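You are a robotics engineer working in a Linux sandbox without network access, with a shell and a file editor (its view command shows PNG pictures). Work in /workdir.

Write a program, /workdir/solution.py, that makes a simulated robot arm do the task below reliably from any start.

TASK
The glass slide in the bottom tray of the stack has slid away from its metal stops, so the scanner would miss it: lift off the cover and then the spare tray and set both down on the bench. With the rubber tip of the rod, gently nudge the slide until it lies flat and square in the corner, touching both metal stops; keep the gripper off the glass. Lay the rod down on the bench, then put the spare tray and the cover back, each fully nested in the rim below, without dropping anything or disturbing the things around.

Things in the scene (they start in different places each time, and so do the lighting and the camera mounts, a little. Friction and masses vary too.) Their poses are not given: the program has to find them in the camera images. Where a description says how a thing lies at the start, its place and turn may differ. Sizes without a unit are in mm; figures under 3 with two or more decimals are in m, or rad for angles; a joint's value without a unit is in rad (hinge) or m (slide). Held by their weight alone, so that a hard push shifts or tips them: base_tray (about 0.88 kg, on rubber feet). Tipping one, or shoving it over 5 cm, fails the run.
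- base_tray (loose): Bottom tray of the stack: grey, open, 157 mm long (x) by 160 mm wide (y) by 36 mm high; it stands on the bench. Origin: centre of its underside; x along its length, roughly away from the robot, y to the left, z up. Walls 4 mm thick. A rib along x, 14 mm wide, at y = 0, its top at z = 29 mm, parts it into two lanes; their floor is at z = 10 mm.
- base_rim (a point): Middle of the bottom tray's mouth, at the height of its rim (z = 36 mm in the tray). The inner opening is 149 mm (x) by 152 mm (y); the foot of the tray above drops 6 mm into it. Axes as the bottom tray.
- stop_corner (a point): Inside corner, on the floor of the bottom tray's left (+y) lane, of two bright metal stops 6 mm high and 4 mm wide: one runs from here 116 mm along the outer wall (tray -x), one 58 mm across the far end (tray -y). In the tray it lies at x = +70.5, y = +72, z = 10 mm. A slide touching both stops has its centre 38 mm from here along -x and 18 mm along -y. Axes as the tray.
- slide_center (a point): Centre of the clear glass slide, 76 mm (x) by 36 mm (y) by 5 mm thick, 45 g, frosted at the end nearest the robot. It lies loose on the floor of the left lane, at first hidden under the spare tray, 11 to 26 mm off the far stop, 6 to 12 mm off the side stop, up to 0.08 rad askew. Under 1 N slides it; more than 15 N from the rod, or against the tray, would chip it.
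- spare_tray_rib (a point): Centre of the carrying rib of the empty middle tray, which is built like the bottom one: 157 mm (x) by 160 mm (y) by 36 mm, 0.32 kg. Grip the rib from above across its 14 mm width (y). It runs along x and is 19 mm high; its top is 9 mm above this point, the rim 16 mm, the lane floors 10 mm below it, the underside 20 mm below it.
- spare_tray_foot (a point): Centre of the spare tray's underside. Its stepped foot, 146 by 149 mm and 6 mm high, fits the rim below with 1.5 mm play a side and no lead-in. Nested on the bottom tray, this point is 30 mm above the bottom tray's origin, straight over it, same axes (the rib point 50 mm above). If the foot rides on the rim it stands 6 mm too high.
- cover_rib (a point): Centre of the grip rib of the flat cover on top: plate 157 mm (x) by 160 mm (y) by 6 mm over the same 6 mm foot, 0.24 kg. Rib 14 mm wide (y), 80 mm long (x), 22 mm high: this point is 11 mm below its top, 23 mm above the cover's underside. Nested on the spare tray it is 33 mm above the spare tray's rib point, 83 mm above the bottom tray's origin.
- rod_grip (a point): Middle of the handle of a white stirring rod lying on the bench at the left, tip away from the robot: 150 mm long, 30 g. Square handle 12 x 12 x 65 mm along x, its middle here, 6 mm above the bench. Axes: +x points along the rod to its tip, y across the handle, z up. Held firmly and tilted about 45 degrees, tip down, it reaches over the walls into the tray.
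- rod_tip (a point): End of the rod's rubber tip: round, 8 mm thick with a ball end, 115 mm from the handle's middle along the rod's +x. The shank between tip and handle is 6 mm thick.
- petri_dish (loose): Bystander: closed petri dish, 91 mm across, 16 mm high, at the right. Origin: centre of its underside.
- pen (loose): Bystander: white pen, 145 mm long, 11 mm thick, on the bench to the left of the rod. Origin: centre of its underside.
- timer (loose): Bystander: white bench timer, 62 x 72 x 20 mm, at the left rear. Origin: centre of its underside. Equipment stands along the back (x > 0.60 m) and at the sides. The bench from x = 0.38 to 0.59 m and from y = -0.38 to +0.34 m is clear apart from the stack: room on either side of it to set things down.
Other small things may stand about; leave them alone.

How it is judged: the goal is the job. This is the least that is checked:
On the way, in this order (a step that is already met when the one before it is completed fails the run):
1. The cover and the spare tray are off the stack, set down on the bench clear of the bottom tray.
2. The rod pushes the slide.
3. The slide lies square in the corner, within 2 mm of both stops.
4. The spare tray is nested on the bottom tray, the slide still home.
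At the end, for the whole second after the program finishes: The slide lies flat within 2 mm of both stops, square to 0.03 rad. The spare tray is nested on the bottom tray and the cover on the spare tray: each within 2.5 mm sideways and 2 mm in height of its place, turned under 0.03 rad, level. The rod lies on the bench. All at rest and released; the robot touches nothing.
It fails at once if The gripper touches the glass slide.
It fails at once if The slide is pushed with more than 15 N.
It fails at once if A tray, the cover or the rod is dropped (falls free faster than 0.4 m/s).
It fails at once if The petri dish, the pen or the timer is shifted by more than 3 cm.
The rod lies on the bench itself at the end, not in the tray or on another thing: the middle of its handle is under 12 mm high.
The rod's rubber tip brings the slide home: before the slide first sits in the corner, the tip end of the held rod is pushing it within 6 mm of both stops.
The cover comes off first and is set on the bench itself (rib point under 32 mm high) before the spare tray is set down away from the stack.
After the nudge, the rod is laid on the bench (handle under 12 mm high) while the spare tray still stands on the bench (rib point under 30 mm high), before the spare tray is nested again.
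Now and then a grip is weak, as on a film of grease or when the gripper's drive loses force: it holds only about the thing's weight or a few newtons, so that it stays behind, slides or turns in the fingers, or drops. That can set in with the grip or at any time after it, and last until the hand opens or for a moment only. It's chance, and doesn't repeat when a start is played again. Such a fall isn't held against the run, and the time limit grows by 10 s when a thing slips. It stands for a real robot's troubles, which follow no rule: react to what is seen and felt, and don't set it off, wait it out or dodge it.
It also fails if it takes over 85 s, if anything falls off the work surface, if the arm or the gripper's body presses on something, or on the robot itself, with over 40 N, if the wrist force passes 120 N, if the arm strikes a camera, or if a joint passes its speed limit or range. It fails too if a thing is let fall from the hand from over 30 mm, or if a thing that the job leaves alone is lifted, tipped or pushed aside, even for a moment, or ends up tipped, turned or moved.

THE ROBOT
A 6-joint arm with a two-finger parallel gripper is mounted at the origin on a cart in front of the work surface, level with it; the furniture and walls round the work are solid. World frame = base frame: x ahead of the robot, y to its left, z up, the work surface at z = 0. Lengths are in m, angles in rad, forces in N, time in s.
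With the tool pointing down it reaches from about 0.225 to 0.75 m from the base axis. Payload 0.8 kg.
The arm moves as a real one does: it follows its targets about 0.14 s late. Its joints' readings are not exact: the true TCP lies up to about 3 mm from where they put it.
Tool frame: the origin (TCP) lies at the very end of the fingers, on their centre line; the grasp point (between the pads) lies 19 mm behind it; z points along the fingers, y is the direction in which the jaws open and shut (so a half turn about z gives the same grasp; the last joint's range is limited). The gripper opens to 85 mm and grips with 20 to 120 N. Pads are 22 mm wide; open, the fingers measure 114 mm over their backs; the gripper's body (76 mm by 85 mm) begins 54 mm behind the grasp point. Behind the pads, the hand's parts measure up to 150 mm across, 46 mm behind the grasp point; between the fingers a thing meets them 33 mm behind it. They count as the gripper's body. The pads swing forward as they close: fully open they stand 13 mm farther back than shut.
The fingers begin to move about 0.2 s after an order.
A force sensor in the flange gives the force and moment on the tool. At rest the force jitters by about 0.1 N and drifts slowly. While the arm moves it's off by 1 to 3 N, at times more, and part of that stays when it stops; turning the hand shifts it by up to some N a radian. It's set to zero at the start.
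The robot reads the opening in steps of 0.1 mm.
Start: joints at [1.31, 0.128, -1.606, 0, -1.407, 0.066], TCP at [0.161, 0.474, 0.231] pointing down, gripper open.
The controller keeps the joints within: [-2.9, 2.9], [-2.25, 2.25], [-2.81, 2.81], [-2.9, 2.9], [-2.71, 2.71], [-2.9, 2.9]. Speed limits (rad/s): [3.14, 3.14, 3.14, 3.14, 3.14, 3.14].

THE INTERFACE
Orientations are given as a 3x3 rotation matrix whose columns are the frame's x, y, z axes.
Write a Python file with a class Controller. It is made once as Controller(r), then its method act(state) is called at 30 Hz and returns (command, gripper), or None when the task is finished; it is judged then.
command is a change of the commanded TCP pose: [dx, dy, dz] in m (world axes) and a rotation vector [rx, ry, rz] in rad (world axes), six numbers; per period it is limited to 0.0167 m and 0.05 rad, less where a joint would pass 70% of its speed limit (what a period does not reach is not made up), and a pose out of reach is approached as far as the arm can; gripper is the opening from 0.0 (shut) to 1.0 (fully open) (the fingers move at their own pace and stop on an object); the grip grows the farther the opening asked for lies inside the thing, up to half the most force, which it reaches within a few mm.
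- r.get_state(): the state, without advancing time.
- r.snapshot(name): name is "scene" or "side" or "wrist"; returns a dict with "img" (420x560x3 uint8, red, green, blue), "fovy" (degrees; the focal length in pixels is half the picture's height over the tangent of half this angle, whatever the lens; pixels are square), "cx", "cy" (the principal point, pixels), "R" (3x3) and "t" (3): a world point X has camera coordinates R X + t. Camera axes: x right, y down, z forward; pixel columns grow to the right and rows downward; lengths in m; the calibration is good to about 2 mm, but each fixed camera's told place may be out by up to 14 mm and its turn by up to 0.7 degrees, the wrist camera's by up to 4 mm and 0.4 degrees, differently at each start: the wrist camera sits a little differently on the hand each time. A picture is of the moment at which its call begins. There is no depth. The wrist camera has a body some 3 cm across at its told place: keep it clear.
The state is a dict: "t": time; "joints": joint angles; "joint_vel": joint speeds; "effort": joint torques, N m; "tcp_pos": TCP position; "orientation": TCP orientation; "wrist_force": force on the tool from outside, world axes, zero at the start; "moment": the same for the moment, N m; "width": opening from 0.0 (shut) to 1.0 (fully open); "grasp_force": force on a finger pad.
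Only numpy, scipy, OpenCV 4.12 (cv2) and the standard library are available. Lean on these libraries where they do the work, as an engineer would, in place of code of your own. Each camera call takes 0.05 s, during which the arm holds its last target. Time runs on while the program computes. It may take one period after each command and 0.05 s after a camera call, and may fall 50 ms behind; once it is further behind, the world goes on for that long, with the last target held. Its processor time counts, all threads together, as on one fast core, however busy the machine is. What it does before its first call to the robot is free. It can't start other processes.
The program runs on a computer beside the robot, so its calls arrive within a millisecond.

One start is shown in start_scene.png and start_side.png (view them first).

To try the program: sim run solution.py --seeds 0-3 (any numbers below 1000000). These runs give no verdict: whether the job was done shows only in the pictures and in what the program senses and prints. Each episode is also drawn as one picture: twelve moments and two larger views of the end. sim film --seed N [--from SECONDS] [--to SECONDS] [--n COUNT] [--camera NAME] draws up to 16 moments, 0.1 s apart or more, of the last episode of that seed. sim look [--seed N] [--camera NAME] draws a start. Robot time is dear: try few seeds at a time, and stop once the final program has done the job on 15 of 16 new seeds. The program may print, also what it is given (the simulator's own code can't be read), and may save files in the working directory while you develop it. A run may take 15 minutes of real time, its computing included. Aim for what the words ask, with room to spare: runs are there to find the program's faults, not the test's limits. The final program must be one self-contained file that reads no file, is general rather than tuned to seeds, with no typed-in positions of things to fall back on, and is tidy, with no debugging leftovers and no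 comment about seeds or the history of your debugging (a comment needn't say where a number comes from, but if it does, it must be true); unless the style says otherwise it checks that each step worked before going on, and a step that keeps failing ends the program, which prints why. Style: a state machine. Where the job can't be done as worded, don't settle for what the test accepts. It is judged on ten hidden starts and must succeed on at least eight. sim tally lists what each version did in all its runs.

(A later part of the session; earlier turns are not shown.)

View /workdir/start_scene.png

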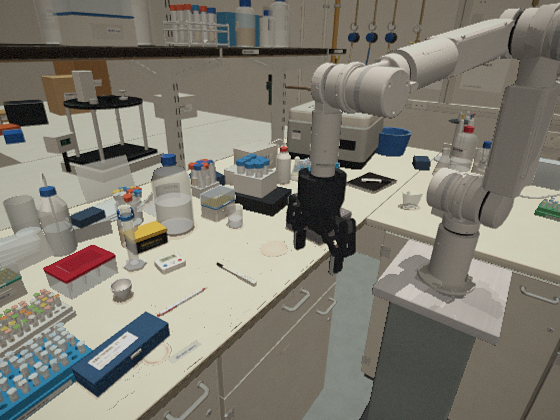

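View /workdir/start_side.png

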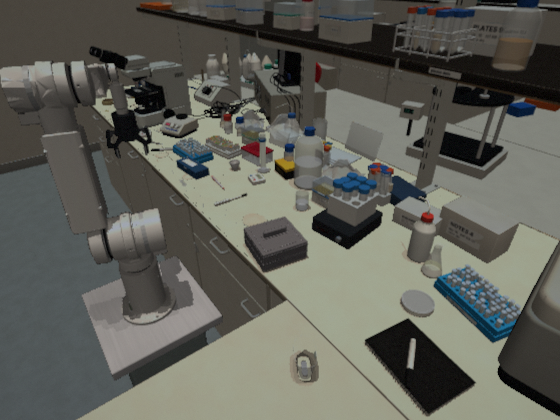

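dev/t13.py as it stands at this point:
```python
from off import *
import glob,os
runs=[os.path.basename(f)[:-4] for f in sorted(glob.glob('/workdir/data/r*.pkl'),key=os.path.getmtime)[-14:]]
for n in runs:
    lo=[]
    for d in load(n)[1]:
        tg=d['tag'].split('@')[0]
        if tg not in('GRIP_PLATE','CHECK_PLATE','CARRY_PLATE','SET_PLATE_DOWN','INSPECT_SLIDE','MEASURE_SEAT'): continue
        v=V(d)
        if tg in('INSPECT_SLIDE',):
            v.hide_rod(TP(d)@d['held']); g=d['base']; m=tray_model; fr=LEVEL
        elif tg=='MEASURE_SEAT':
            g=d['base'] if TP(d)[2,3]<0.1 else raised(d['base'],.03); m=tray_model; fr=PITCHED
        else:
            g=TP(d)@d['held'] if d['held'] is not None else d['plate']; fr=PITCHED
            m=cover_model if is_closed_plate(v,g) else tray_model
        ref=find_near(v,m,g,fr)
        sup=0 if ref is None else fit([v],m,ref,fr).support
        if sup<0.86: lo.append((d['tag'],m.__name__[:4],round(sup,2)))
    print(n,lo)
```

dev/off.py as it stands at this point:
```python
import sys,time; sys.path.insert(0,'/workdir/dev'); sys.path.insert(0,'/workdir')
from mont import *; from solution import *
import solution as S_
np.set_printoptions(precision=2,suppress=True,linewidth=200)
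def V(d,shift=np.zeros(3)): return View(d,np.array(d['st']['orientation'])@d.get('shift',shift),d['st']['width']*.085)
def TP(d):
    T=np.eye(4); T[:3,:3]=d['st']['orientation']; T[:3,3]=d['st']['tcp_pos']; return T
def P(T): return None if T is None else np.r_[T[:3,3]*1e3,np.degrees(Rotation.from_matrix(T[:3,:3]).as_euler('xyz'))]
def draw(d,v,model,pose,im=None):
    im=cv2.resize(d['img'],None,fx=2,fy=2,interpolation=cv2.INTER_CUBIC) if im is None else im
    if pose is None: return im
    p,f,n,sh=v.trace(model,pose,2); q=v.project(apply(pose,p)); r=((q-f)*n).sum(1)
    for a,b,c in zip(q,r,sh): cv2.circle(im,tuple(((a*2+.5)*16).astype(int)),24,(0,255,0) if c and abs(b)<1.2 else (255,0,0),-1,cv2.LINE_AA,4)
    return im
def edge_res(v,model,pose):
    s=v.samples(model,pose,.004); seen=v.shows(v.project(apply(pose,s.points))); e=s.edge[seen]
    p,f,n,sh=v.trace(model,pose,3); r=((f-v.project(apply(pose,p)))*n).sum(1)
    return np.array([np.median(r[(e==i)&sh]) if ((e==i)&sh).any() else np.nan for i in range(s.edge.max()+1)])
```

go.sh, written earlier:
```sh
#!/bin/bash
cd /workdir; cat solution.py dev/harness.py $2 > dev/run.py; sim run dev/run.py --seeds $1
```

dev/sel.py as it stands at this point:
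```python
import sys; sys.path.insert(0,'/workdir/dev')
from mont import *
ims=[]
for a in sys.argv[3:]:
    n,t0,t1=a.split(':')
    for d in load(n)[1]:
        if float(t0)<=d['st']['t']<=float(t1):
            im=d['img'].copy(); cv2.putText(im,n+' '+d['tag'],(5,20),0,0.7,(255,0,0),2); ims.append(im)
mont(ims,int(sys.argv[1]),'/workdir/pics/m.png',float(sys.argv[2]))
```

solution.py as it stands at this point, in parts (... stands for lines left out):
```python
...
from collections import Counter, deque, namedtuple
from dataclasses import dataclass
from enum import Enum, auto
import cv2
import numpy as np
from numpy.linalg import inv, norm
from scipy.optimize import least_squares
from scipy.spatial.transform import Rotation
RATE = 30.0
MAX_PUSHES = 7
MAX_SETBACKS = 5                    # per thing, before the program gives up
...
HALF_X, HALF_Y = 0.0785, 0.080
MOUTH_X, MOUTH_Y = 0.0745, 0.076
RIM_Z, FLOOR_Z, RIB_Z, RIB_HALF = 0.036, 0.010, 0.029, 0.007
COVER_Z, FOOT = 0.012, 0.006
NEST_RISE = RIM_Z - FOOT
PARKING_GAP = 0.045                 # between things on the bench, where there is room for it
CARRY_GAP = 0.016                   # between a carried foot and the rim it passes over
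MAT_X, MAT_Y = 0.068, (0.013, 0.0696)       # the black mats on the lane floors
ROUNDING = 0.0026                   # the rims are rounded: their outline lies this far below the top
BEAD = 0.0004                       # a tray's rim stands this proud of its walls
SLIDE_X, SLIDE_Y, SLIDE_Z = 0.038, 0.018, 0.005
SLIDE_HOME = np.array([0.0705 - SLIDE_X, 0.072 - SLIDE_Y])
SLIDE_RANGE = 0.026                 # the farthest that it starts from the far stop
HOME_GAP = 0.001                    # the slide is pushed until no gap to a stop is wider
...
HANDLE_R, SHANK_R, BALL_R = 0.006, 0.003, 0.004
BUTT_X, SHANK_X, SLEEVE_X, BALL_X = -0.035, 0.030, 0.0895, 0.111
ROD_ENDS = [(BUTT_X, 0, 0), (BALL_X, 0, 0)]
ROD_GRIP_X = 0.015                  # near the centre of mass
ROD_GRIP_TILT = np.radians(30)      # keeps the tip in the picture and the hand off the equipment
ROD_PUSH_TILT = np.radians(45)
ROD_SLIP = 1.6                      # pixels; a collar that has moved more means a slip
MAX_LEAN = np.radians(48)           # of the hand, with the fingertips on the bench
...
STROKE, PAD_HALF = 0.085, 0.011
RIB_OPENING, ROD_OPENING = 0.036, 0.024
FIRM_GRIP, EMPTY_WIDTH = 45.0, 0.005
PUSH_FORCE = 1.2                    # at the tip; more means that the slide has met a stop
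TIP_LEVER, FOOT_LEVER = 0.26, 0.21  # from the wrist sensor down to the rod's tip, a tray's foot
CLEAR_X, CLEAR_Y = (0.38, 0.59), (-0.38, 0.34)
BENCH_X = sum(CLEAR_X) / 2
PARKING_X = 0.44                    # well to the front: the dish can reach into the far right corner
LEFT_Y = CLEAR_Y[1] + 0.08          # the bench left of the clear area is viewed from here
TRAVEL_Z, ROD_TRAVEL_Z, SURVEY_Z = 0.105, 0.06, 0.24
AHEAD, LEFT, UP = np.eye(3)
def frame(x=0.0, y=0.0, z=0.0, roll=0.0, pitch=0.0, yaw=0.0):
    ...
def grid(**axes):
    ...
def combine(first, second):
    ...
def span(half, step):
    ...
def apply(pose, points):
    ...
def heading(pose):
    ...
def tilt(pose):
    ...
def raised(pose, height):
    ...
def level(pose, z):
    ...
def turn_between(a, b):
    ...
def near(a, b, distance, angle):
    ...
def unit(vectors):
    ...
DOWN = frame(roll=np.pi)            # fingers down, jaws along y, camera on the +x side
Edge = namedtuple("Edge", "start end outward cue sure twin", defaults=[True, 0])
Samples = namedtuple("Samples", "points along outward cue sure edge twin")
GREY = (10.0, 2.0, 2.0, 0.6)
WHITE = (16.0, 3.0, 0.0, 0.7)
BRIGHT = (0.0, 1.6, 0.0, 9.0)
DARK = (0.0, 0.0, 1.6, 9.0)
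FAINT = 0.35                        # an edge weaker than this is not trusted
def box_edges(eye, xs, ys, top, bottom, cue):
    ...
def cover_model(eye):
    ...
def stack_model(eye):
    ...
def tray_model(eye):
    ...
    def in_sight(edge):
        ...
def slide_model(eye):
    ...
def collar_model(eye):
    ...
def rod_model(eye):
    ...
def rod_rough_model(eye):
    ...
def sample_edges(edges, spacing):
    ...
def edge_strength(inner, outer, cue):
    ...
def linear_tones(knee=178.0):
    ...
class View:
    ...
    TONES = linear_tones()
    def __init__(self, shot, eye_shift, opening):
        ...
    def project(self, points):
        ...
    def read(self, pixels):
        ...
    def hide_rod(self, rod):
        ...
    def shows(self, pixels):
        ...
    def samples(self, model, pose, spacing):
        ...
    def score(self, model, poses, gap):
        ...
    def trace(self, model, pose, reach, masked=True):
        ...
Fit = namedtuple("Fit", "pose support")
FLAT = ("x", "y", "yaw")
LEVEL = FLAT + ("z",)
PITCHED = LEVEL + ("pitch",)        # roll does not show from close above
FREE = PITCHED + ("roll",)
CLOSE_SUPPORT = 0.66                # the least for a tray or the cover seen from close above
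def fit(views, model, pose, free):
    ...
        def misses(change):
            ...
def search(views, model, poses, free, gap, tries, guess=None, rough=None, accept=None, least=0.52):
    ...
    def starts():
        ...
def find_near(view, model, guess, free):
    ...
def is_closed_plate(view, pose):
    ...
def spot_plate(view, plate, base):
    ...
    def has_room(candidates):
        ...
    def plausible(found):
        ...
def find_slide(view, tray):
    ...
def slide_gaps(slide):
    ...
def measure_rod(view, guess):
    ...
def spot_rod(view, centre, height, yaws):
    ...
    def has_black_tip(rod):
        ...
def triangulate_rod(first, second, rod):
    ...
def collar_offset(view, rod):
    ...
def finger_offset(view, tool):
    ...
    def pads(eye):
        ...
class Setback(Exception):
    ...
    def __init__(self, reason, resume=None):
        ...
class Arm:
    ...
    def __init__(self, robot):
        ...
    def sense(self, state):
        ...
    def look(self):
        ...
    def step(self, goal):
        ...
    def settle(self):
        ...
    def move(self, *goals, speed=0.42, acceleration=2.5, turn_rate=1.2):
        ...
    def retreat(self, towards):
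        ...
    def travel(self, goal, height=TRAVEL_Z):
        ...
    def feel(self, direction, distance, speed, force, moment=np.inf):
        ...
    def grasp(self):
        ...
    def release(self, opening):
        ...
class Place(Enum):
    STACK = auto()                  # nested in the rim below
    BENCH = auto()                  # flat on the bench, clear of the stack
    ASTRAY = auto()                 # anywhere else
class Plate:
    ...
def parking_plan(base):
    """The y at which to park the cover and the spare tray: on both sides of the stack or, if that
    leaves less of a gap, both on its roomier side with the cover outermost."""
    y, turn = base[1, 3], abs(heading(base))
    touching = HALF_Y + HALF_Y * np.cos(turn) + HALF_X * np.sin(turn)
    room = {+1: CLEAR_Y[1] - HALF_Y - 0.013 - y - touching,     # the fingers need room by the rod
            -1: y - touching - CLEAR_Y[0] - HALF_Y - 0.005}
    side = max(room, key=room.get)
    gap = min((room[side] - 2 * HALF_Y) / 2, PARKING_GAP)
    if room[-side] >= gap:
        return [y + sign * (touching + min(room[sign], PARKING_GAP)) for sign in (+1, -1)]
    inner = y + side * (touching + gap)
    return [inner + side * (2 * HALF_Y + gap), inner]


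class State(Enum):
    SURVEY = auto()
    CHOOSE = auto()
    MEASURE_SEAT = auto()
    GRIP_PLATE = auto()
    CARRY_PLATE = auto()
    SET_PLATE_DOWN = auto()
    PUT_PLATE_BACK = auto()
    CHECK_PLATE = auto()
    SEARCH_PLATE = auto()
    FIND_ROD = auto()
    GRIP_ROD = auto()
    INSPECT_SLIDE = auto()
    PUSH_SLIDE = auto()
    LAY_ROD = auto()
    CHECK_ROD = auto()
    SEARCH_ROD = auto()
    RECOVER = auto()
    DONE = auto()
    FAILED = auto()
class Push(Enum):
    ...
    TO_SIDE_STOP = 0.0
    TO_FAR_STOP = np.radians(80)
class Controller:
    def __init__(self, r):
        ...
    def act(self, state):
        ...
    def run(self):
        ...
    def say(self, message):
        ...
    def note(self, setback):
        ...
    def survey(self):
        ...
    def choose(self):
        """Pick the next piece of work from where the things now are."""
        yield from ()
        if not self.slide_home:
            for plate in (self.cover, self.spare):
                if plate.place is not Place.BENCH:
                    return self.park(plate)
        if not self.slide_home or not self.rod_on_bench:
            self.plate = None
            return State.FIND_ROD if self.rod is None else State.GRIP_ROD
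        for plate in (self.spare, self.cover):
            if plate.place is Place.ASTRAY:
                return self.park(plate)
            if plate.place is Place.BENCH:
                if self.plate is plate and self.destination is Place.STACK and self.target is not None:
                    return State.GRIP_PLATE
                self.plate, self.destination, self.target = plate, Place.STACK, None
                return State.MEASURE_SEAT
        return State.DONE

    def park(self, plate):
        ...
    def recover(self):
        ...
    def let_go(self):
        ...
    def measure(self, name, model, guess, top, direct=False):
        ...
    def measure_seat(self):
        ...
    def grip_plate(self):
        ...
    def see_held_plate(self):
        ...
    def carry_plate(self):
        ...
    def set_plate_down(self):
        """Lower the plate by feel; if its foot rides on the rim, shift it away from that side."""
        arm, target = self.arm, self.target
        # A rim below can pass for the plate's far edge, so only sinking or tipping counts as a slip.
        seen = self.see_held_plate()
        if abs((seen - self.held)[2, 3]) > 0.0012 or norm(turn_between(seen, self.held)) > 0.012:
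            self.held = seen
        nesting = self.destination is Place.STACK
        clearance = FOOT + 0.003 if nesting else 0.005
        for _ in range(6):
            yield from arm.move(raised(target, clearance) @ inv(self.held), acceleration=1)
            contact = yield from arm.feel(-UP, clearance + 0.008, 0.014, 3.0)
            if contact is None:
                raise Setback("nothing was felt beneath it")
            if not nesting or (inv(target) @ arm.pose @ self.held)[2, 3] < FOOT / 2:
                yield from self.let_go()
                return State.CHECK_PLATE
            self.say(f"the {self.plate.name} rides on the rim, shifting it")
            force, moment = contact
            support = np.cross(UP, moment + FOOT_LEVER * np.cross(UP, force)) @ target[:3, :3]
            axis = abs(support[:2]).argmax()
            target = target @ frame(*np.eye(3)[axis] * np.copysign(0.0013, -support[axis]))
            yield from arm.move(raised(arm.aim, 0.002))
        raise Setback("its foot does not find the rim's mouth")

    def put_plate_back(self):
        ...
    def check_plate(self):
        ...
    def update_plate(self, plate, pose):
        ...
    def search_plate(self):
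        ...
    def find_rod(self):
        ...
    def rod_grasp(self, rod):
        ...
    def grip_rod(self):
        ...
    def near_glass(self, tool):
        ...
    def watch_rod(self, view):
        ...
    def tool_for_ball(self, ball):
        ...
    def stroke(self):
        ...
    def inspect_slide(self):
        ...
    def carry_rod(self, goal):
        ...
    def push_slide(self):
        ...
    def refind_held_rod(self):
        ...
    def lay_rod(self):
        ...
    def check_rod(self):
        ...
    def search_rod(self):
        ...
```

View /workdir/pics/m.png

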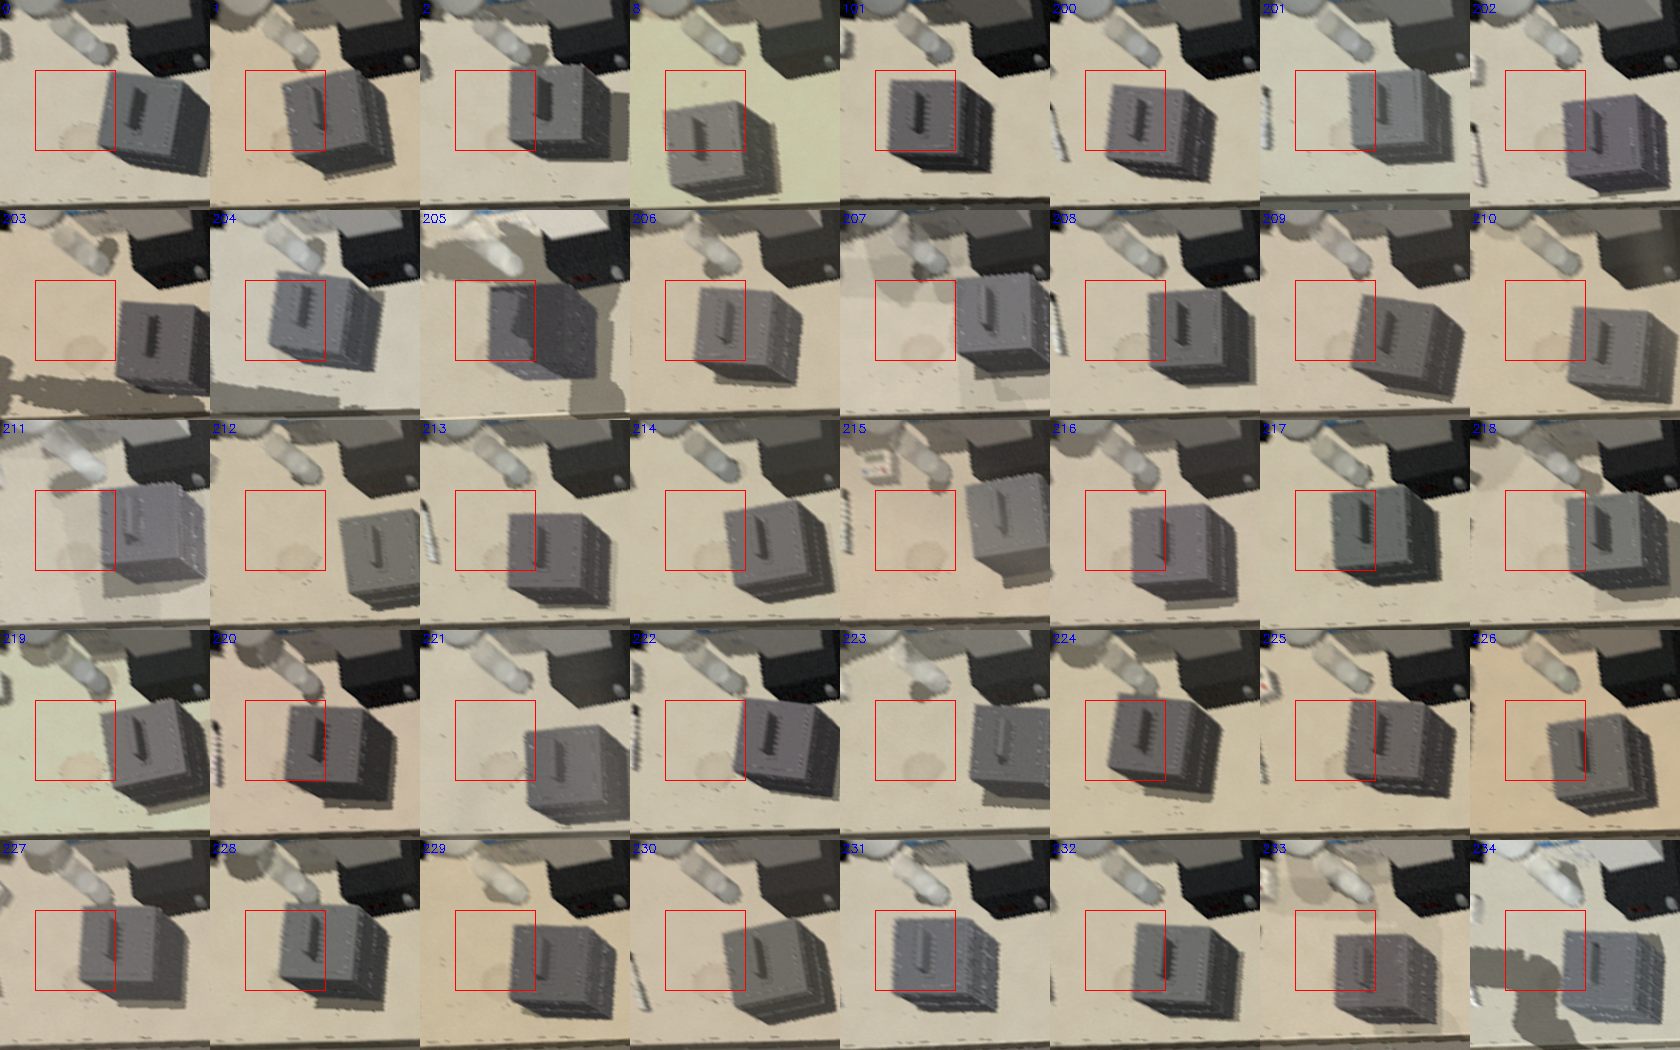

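```bash
cd /workdir && dev/go.sh 101,204,224; cd dev; sed -i 's/\[-14:\]/[-3:]/; s/sup<0.86/sup<0.9/' t13.py; python3 t13.py
```

```text
seed 101: ran (59.53 s, 0.25 s of it while the program computed)
  peaks (forces smoothed over 0.04 s; joint_speed as a share of its limit): {'wrist_N': 14.57, 'joint_speed': 0.58}
  printed:
    LOG r10325
    41.7 s: the slide lies 0.4 mm off the far stop, 0.4 mm off the side stop
    49.3 s: the spare tray is nested, 0.1 mm aside, -0.0 mm high
    58.2 s: the cover is nested, 0.1 mm aside, -0.6 mm high
    58.2 s: done
      [dev] slide gaps [0.35 0.36] pushes 2
seed 204: ran (56.75 s, 0.1 s of it while the program computed)
  peaks (forces smoothed over 0.04 s; joint_speed as a share of its limit): {'wrist_N': 18.39, 'joint_speed': 0.66}
  printed:
    LOG r50398
    40.2 s: the slide lies -0.2 mm off the far stop, 0.4 mm off the side stop
    48.0 s: the spare tray is nested, 0.2 mm aside, -0.0 mm high
    55.4 s: the cover is nested, 0.2 mm aside, -0.6 mm high
    55.4 s: done
      [dev] slide gaps [-0.23  0.35] pushes 2
seed 224: ran (57.3 s, 0.15 s of it while the program computed)
  peaks (forces smoothed over 0.04 s; joint_speed as a share of its limit): {'wrist_N': 14.9, 'joint_speed': 0.63}
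  printed:
    LOG r6864
    40.8 s: the slide lies -0.4 mm off the far stop, 0.1 mm off the side stop
    48.5 s: the spare tray is nested, 0.6 mm aside, -0.0 mm high
    56.0 s: the cover is nested, 0.5 mm aside, -0.6 mm high
    56.0 s: done
      [dev] slide gaps [-0.41  0.11] pushes 2
seed 101 drawn, picture: /workdir/pics/film_36_101.png
seed 204 drawn, picture: /workdir/pics/film_36_204.png
seed 224 drawn, picture: /workdir/pics/film_36_224.png
3 run
r6864 []
r10325 [('CARRY_PLATE@45.4', 'tray', np.float64(0.81))]
r50398 []
```

```bash
cd /workdir/dev && python3 - <<'E'
from off import *
t=[]
for n in ('r10325','r50398','r6864'):
    S=load(n)[1]; row=[]
    for d in S:
        if d['tag'].split('@')[0] in('CHECK_PLATE','MEASURE_SEAT','FIND_ROD') and len(row)<4:
            im=d['img'][...,::-1].copy(); cv2.putText(im,n+' '+d['tag']+str(P(d['base'])[[0,1,5]].round()),(4,16),0,.55,(0,0,255),2); row.append(cv2.resize(im,None,fx=.75,fy=.75))
    t.append(np.hstack(row))
cv2.imwrite('/workdir/pics/m.png',np.vstack(t))
E
```

View /workdir/pics/m.png

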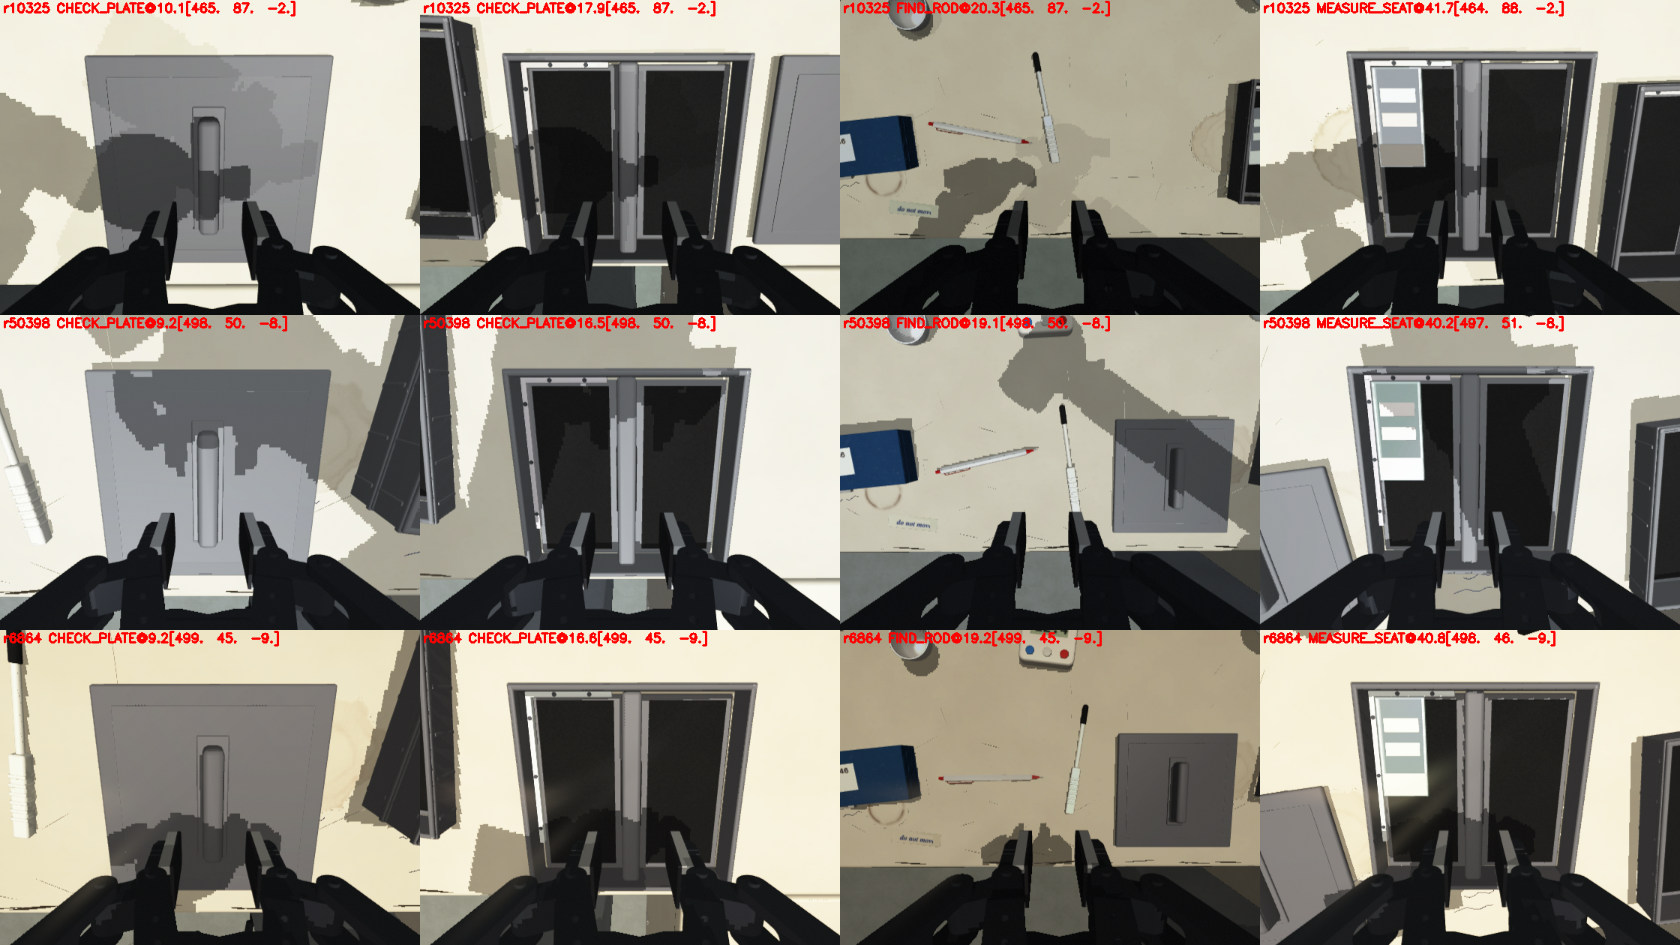

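```bash
cd /workdir && md5sum solution.py; sim run solution.py --seeds 104-107
```

```text
d1e85ea25c70c4b52db7189b26fdb526  solution.py
seed 104: ran (57.61 s, 0.09 s of it while the program computed)
  peaks (forces smoothed over 0.04 s; joint_speed as a share of its limit): {'wrist_N': 14.07, 'joint_speed': 0.66}
  printed:
    41.1 s: the slide lies -0.6 mm off the far stop, 0.2 mm off the side stop
    48.8 s: the spare tray is nested, 0.3 mm aside, -0.0 mm high
    56.3 s: the cover is nested, 0.7 mm aside, -0.7 mm high
    56.3 s: done
seed 105: ran (68.7 s, 0.28 s of it while the program computed)
  peaks (forces smoothed over 0.04 s; joint_speed as a share of its limit): {'wrist_N': 16.2, 'joint_speed': 0.6}
  printed:
    22.8 s: GRIP_ROD, rod: it has moved in the fingers
    47.6 s: the slide lies -0.3 mm off the far stop, 0.1 mm off the side stop
    50.9 s: CARRY_PLATE, spare tray: it slipped out of the fingers
    60.0 s: the spare tray is nested, 0.2 mm aside, -0.0 mm high
    67.3 s: the cover is nested, 0.5 mm aside, -0.6 mm high
    67.3 s: done
seed 106: ran (62.8 s, 0.53 s of it while the program computed)
  peaks (forces smoothed over 0.04 s; joint_speed as a share of its limit): {'wrist_N': 17.08, 'joint_speed': 0.64}
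  printed:
    41.5 s: the slide lies -0.6 mm off the far stop, 0.1 mm off the side stop
    49.3 s: the spare tray is nested, 0.0 mm aside, -0.1 mm high
    52.5 s: CARRY_PLATE, cover: it slipped out of the fingers
    61.5 s: the cover is nested, 0.2 mm aside, -0.6 mm high
    61.5 s: done
seed 107: ran (62.45 s, 0.35 s of it while the program computed)
  peaks (forces smoothed over 0.04 s; joint_speed as a share of its limit): {'wrist_N': 18.52, 'joint_speed': 0.62}
  printed:
    40.7 s: the slide lies -0.2 mm off the far stop, 0.1 mm off the side stop
    44.1 s: CARRY_PLATE, spare tray: it slipped out of the fingers
    53.5 s: the spare tray is nested, 0.7 mm aside, +0.0 mm high
    61.1 s: the cover is nested, 0.5 mm aside, -0.6 mm high
    61.1 s: done
seed 104 drawn, picture: /workdir/pics/film_40_104.png
seed 105 drawn, picture: /workdir/pics/film_40_105.png
seed 106 drawn, picture: /workdir/pics/film_40_106.png
seed 107 drawn, picture: /workdir/pics/film_40_107.png
4 run
```

View /workdir/pics/film_40_105.png

```bash
cd /workdir && sim run solution.py --seeds 108-111; sim tally | tail -2
```

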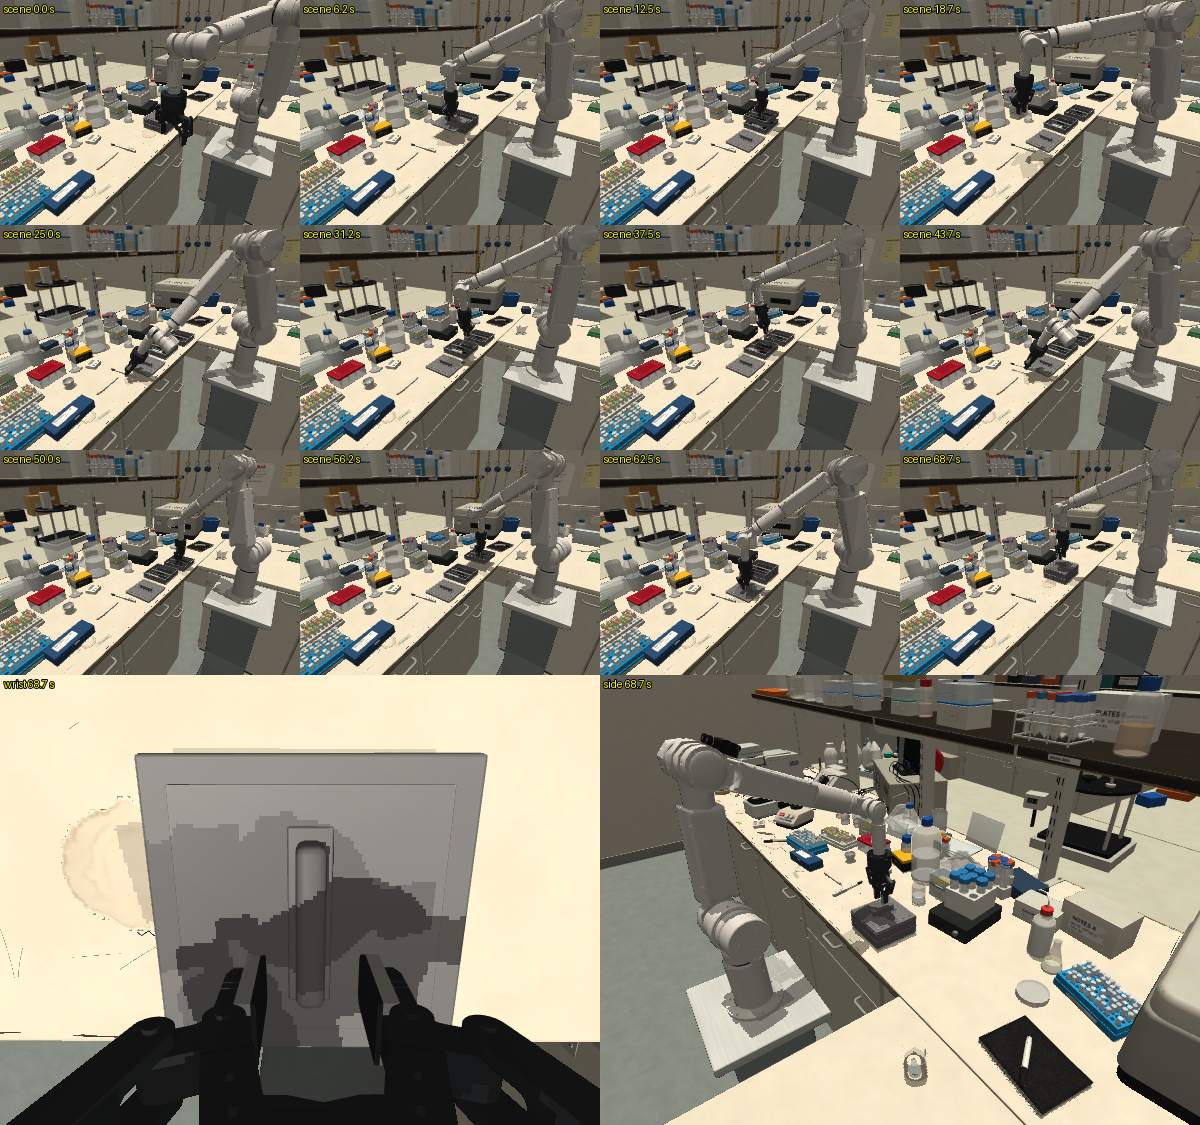

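```text
seed 108: ran (57.73 s, 0.14 s of it while the program computed)
  peaks (forces smoothed over 0.04 s; joint_speed as a share of its limit): {'wrist_N': 15.39, 'joint_speed': 0.67}
  printed:
    41.2 s: the slide lies -0.5 mm off the far stop, -0.1 mm off the side stop
    48.8 s: the spare tray is nested, 0.1 mm aside, -0.0 mm high
    56.4 s: the cover is nested, 0.5 mm aside, -0.6 mm high
    56.4 s: done
seed 109: ran (57.98 s, 0.09 s of it while the program computed)
  peaks (forces smoothed over 0.04 s; joint_speed as a share of its limit): {'wrist_N': 18.65, 'joint_speed': 0.64}
  printed:
    41.5 s: the slide lies -0.1 mm off the far stop, 0.2 mm off the side stop
    49.1 s: the spare tray is nested, 0.4 mm aside, -0.0 mm high
    56.6 s: the cover is nested, 0.9 mm aside, -0.7 mm high
    56.6 s: done
seed 110: ran (57.73 s, 0.34 s of it while the program computed)
  peaks (forces smoothed over 0.04 s; joint_speed as a share of its limit): {'wrist_N': 17.14, 'joint_speed': 0.64}
  printed:
    41.2 s: the slide lies -0.5 mm off the far stop, 0.1 mm off the side stop
    48.9 s: the spare tray is nested, 0.4 mm aside, +0.0 mm high
    56.4 s: the cover is nested, 0.4 mm aside, -0.7 mm high
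    56.4 s: done
seed 111: ran (58.78 s, 0.09 s of it while the program computed)
  peaks (forces smoothed over 0.04 s; joint_speed as a share of its limit): {'wrist_N': 15.1, 'joint_speed': 0.67}
  printed:
    42.3 s: the slide lies -0.5 mm off the far stop, 0.2 mm off the side stop
    49.9 s: the spare tray is nested, 0.3 mm aside, -0.0 mm high
    57.4 s: the cover is nested, 0.3 mm aside, -0.6 mm high
    57.4 s: done
seed 108 drawn, picture: /workdir/pics/film_44_108.png
seed 109 drawn, picture: /workdir/pics/film_44_109.png
seed 110 drawn, picture: /workdir/pics/film_44_110.png
seed 111 drawn, picture: /workdir/pics/film_44_111.png
4 run
version 12, dev/run.py: 3 runs, on seeds 101,204,224; peak wrist force 18 N, highest fall 0 mm, largest shift of a thing to be left alone 0 mm
version 13, solution.py as it stands: 8 runs, on seeds 104-111; peak wrist force 19 N, highest fall 0 mm, largest shift of a thing to be left alone 0 mm
```

```bash
cd /workdir && sim run solution.py --seeds 112-115; sim tally | tail -1
```

```text
seed 112: ran (56.88 s, 0.36 s of it while the program computed)
  peaks (forces smoothed over 0.04 s; joint_speed as a share of its limit): {'wrist_N': 13.07, 'joint_speed': 0.6}
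  printed:
    40.4 s: the slide lies -0.2 mm off the far stop, 0.2 mm off the side stop
    48.2 s: the spare tray is nested, 0.1 mm aside, -0.0 mm high
    55.5 s: the cover is nested, 0.4 mm aside, -0.6 mm high
    55.5 s: done
seed 113: ran (69.15 s, 0.3 s of it while the program computed)
  peaks (forces smoothed over 0.04 s; joint_speed as a share of its limit): {'wrist_N': 18.31, 'joint_speed': 0.56}
  printed:
    12.7 s: CARRY_PLATE, spare tray: it slipped out of the fingers
    17.4 s: CARRY_PLATE, spare tray: it slipped out of the fingers
    52.9 s: the slide lies -0.4 mm off the far stop, 0.2 mm off the side stop
    60.3 s: the spare tray is nested, 0.6 mm aside, -0.1 mm high
    67.8 s: the cover is nested, 0.6 mm aside, -0.7 mm high
    67.8 s: done
seed 114: ran (67.43 s, 0.44 s of it while the program computed)
  peaks (forces smoothed over 0.04 s; joint_speed as a share of its limit): {'wrist_N': 13.75, 'joint_speed': 0.67}
  printed:
    49.6 s: the slide lies -0.3 mm off the far stop, 0.2 mm off the side stop
    57.2 s: the spare tray is nested, 0.2 mm aside, -0.0 mm high
    66.1 s: the cover is nested, 0.5 mm aside, -0.6 mm high
    66.1 s: done
seed 115: ran (58.78 s, 0.49 s of it while the program computed)
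  peaks (forces smoothed over 0.04 s; joint_speed as a share of its limit): {'wrist_N': 12.62, 'joint_speed': 0.59}
  printed:
    42.1 s: the slide lies -0.1 mm off the far stop, 0.1 mm off the side stop
    49.8 s: the spare tray is nested, 0.6 mm aside, -0.0 mm high
    57.4 s: the cover is nested, 0.5 mm aside, -0.6 mm high
    57.4 s: done
seed 112 drawn, picture: /workdir/pics/film_48_112.png
seed 113 drawn, picture: /workdir/pics/film_48_113.png
seed 114 drawn, picture: /workdir/pics/film_48_114.png
seed 115 drawn, picture: /workdir/pics/film_48_115.png
4 run
version 13, solution.py as it stands: 12 runs, on seeds 104-115; peak wrist force 19 N, highest fall 0 mm, largest shift of a thing to be left alone 0 mm
```

```bash
cd /workdir && sim film --seed 114 --from 25 --to 49.6 --n 16 --camera wrist; sim run solution.py --seeds 116-119; sim tally | tail -1
```

```text
picture: /workdir/pics/part_1_114.png
seed 116: ran (58.45 s, 0.2 s of it while the program computed)
  peaks (forces smoothed over 0.04 s; joint_speed as a share of its limit): {'wrist_N': 13.68, 'joint_speed': 0.58}
  printed:
    41.9 s: the slide lies -0.3 mm off the far stop, 0.4 mm off the side stop
    49.6 s: the spare tray is nested, 0.4 mm aside, -0.0 mm high
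    57.1 s: the cover is nested, 0.4 mm aside, -0.6 mm high
    57.1 s: done
seed 117: ran (65.23 s, 0.1 s of it while the program computed)
  peaks (forces smoothed over 0.04 s; joint_speed as a share of its limit): {'wrist_N': 14.07, 'joint_speed': 0.65}
  printed:
    23.2 s: GRIP_ROD, rod: it has moved in the fingers
    48.8 s: the slide lies -0.6 mm off the far stop, 0.5 mm off the side stop
    56.4 s: the spare tray is nested, 0.3 mm aside, -0.0 mm high
    63.9 s: the cover is nested, 0.6 mm aside, -0.7 mm high
    63.9 s: done
seed 118: ran (59.32 s, 0.27 s of it while the program computed)
  peaks (forces smoothed over 0.04 s; joint_speed as a share of its limit): {'wrist_N': 17.76, 'joint_speed': 0.58}
  printed:
    41.5 s: the slide lies -0.1 mm off the far stop, 0.3 mm off the side stop
    49.1 s: the spare tray is nested, 0.1 mm aside, +0.0 mm high
    58.0 s: the cover is nested, 0.2 mm aside, -0.7 mm high
    58.0 s: done
seed 119: ran (61.78 s, 0.35 s of it while the program computed)
  peaks (forces smoothed over 0.04 s; joint_speed as a share of its limit): {'wrist_N': 20.46, 'joint_speed': 0.58}
  printed:
    12.7 s: CARRY_PLATE, spare tray: it slipped out of the fingers
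    45.3 s: the slide lies -0.5 mm off the far stop, 0.1 mm off the side stop
    53.0 s: the spare tray is nested, 0.7 mm aside, -0.0 mm high
    60.4 s: the cover is nested, 0.5 mm aside, -0.6 mm high
    60.4 s: done
seed 116 drawn, picture: /workdir/pics/film_52_116.png
seed 117 drawn, picture: /workdir/pics/film_52_117.png
seed 118 drawn, picture: /workdir/pics/film_52_118.png
seed 119 drawn, picture: /workdir/pics/film_52_119.png
4 run
version 13, solution.py as it stands: 16 runs, on seeds 104-119; peak wrist force 20 N, highest fall 0 mm, largest shift of a thing to be left alone 0 mm
```

View /workdir/pics/part_1_114.png

```bash
cd /workdir && python3 - <<'E'
import cv2,glob,numpy as np
t=[]
for s in range(104,120):
    im=cv2.imread(glob.glob(f'pics/film_*_{s}.png')[0]); c=cv2.resize(im[675+130:675+330,600+150:600+450],(420,280),interpolation=cv2.INTER_CUBIC); cv2.putText(c,str(s),(4,22),0,.8,(0,0,255),2); t.append(c)
cv2.imwrite('pics/m.png',np.vstack([np.hstack(t[i:i+4]) for i in range(0,16,4)]))
E
md5sum solution.py; grep -n -i -E "seed|debug|open\(|TODO" solution.py; grep -n "^import\|^from" solution.py; sim tally
```

View /workdir/pics/m.png

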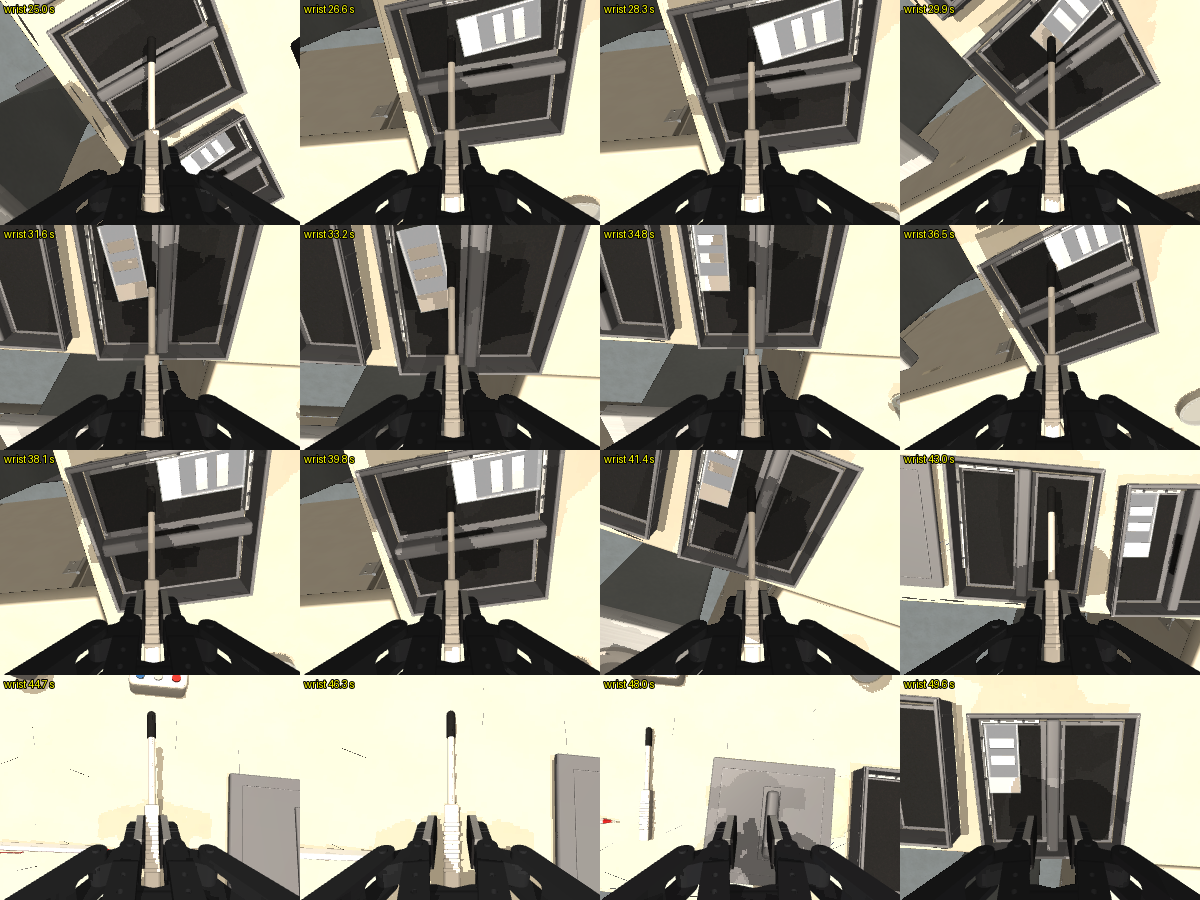

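```text
d1e85ea25c70c4b52db7189b26fdb526  solution.py
7:from collections import Counter, deque, namedtuple
8:from dataclasses import dataclass
9:from enum import Enum, auto
11:import cv2
12:import numpy as np
13:from numpy.linalg import inv, norm
14:from scipy.optimize import least_squares
15:from scipy.spatial.transform import Rotation
versions 1-1: 1 runs
version 2, dev/probe1.py: 3 runs, on seeds 0-2; peak wrist force 1 N, highest fall 0 mm, largest shift of a thing to be left alone 0 mm
version 3, dev/probe2.py: 2 runs, on seeds 1-2; peak wrist force 40 N, highest fall 0 mm, largest shift of a thing to be left alone 0 mm
version 4, dev/run.py: 2 runs, on seeds 0-1; peak wrist force 15 N, highest fall 0 mm, largest shift of a thing to be left alone 0 mm
version 5, dev/run.py: 3 runs, on seeds 2-4; peak wrist force 18 N, highest fall 15 mm, largest shift of a thing to be left alone 0 mm
version 6, dev/run.py: 4 runs, on seeds 4-7; peak wrist force 61 N, highest fall 648 mm, largest shift of a thing to be left alone 0 mm
version 7, dev/run.py: 4 runs, on seeds 4-7; peak wrist force 25 N, highest fall 12 mm, largest shift of a thing to be left alone 0 mm
version 8, dev/run.py: 6 runs, on seeds 8-13; peak wrist force 31 N, highest fall 6 mm, largest shift of a thing to be left alone 0 mm
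version 9, dev/run.py: 2 runs, on seeds 8-9; peak wrist force 17 N, highest fall 0 mm, largest shift of a thing to be left alone 0 mm
version 10, dev/run.py: 2 runs, on seeds 10,12; peak wrist force 16 N, highest fall 0 mm, largest shift of a thing to be left alone 0 mm
version 11, solution.py: 4 runs, on seeds 100-103; peak wrist force 21 N, highest fall 0 mm, largest shift of a thing to be left alone 2 mm
version 12, dev/run.py: 3 runs, on seeds 101,204,224; peak wrist force 18 N, highest fall 0 mm, largest shift of a thing to be left alone 0 mm
version 13, solution.py as it stands: 16 runs, on seeds 104-119; peak wrist force 20 N, highest fall 0 mm, largest shift of a thing to be left alone 0 mm
```

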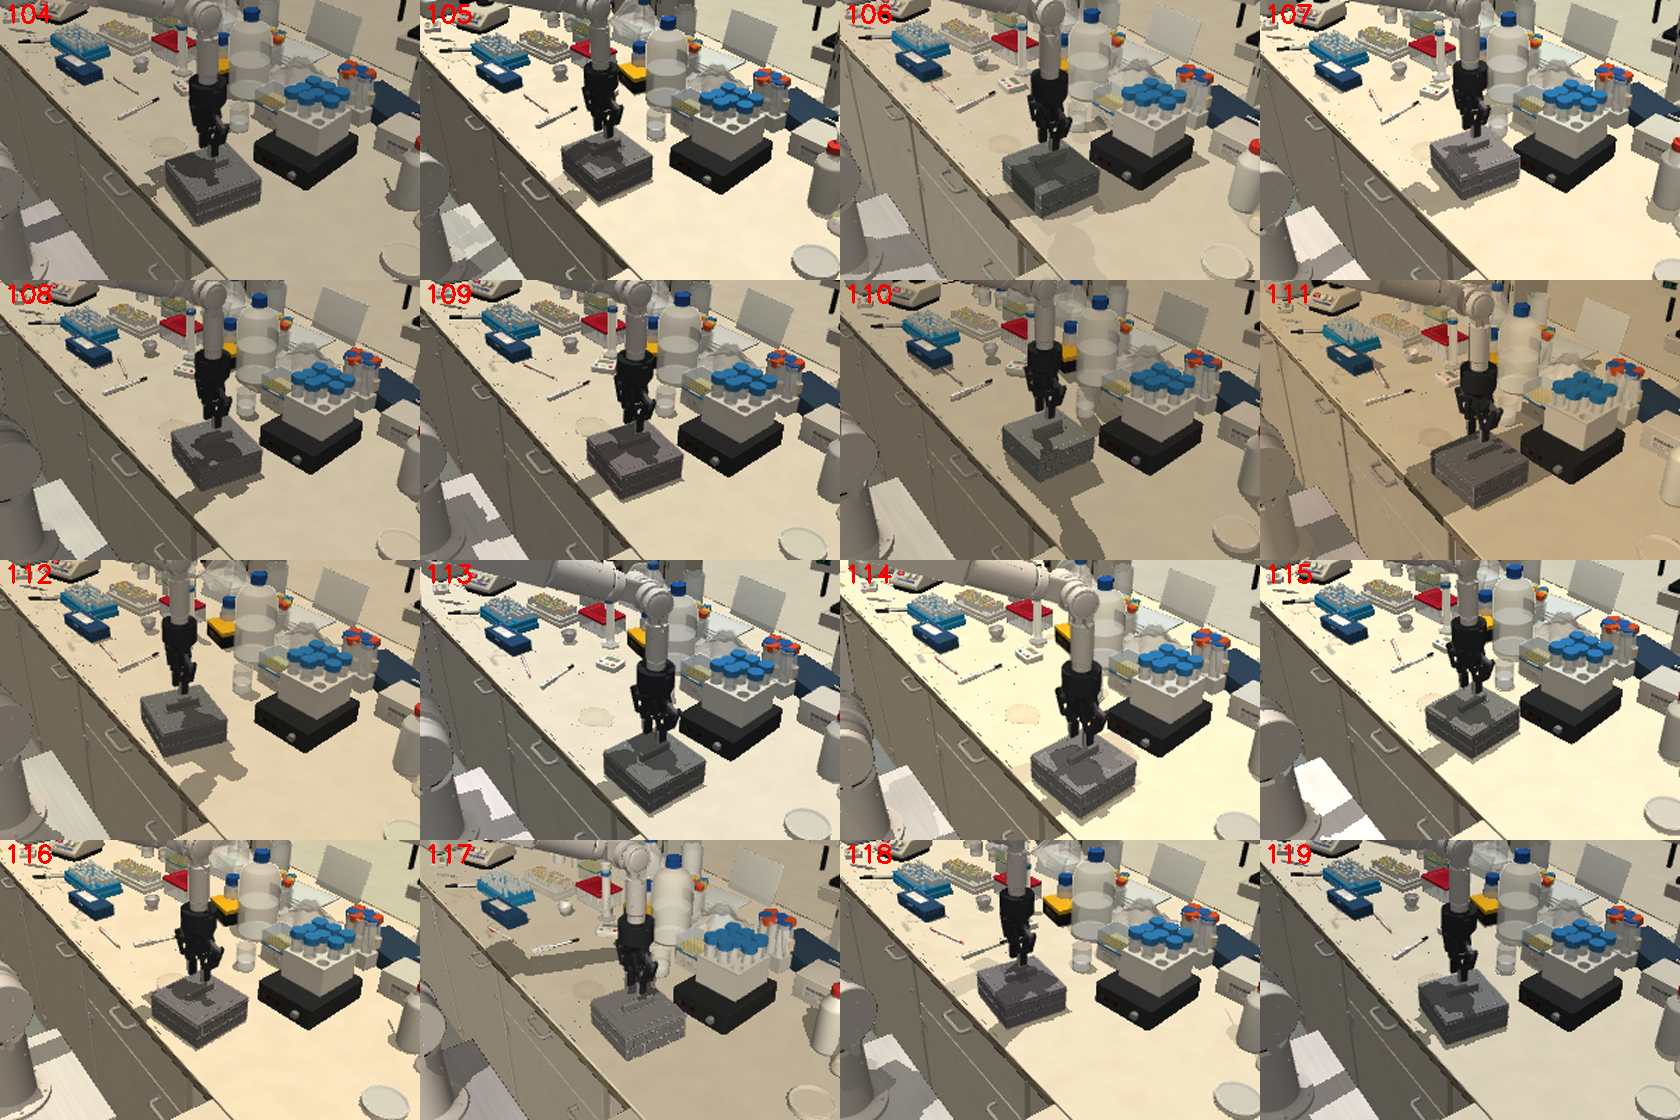

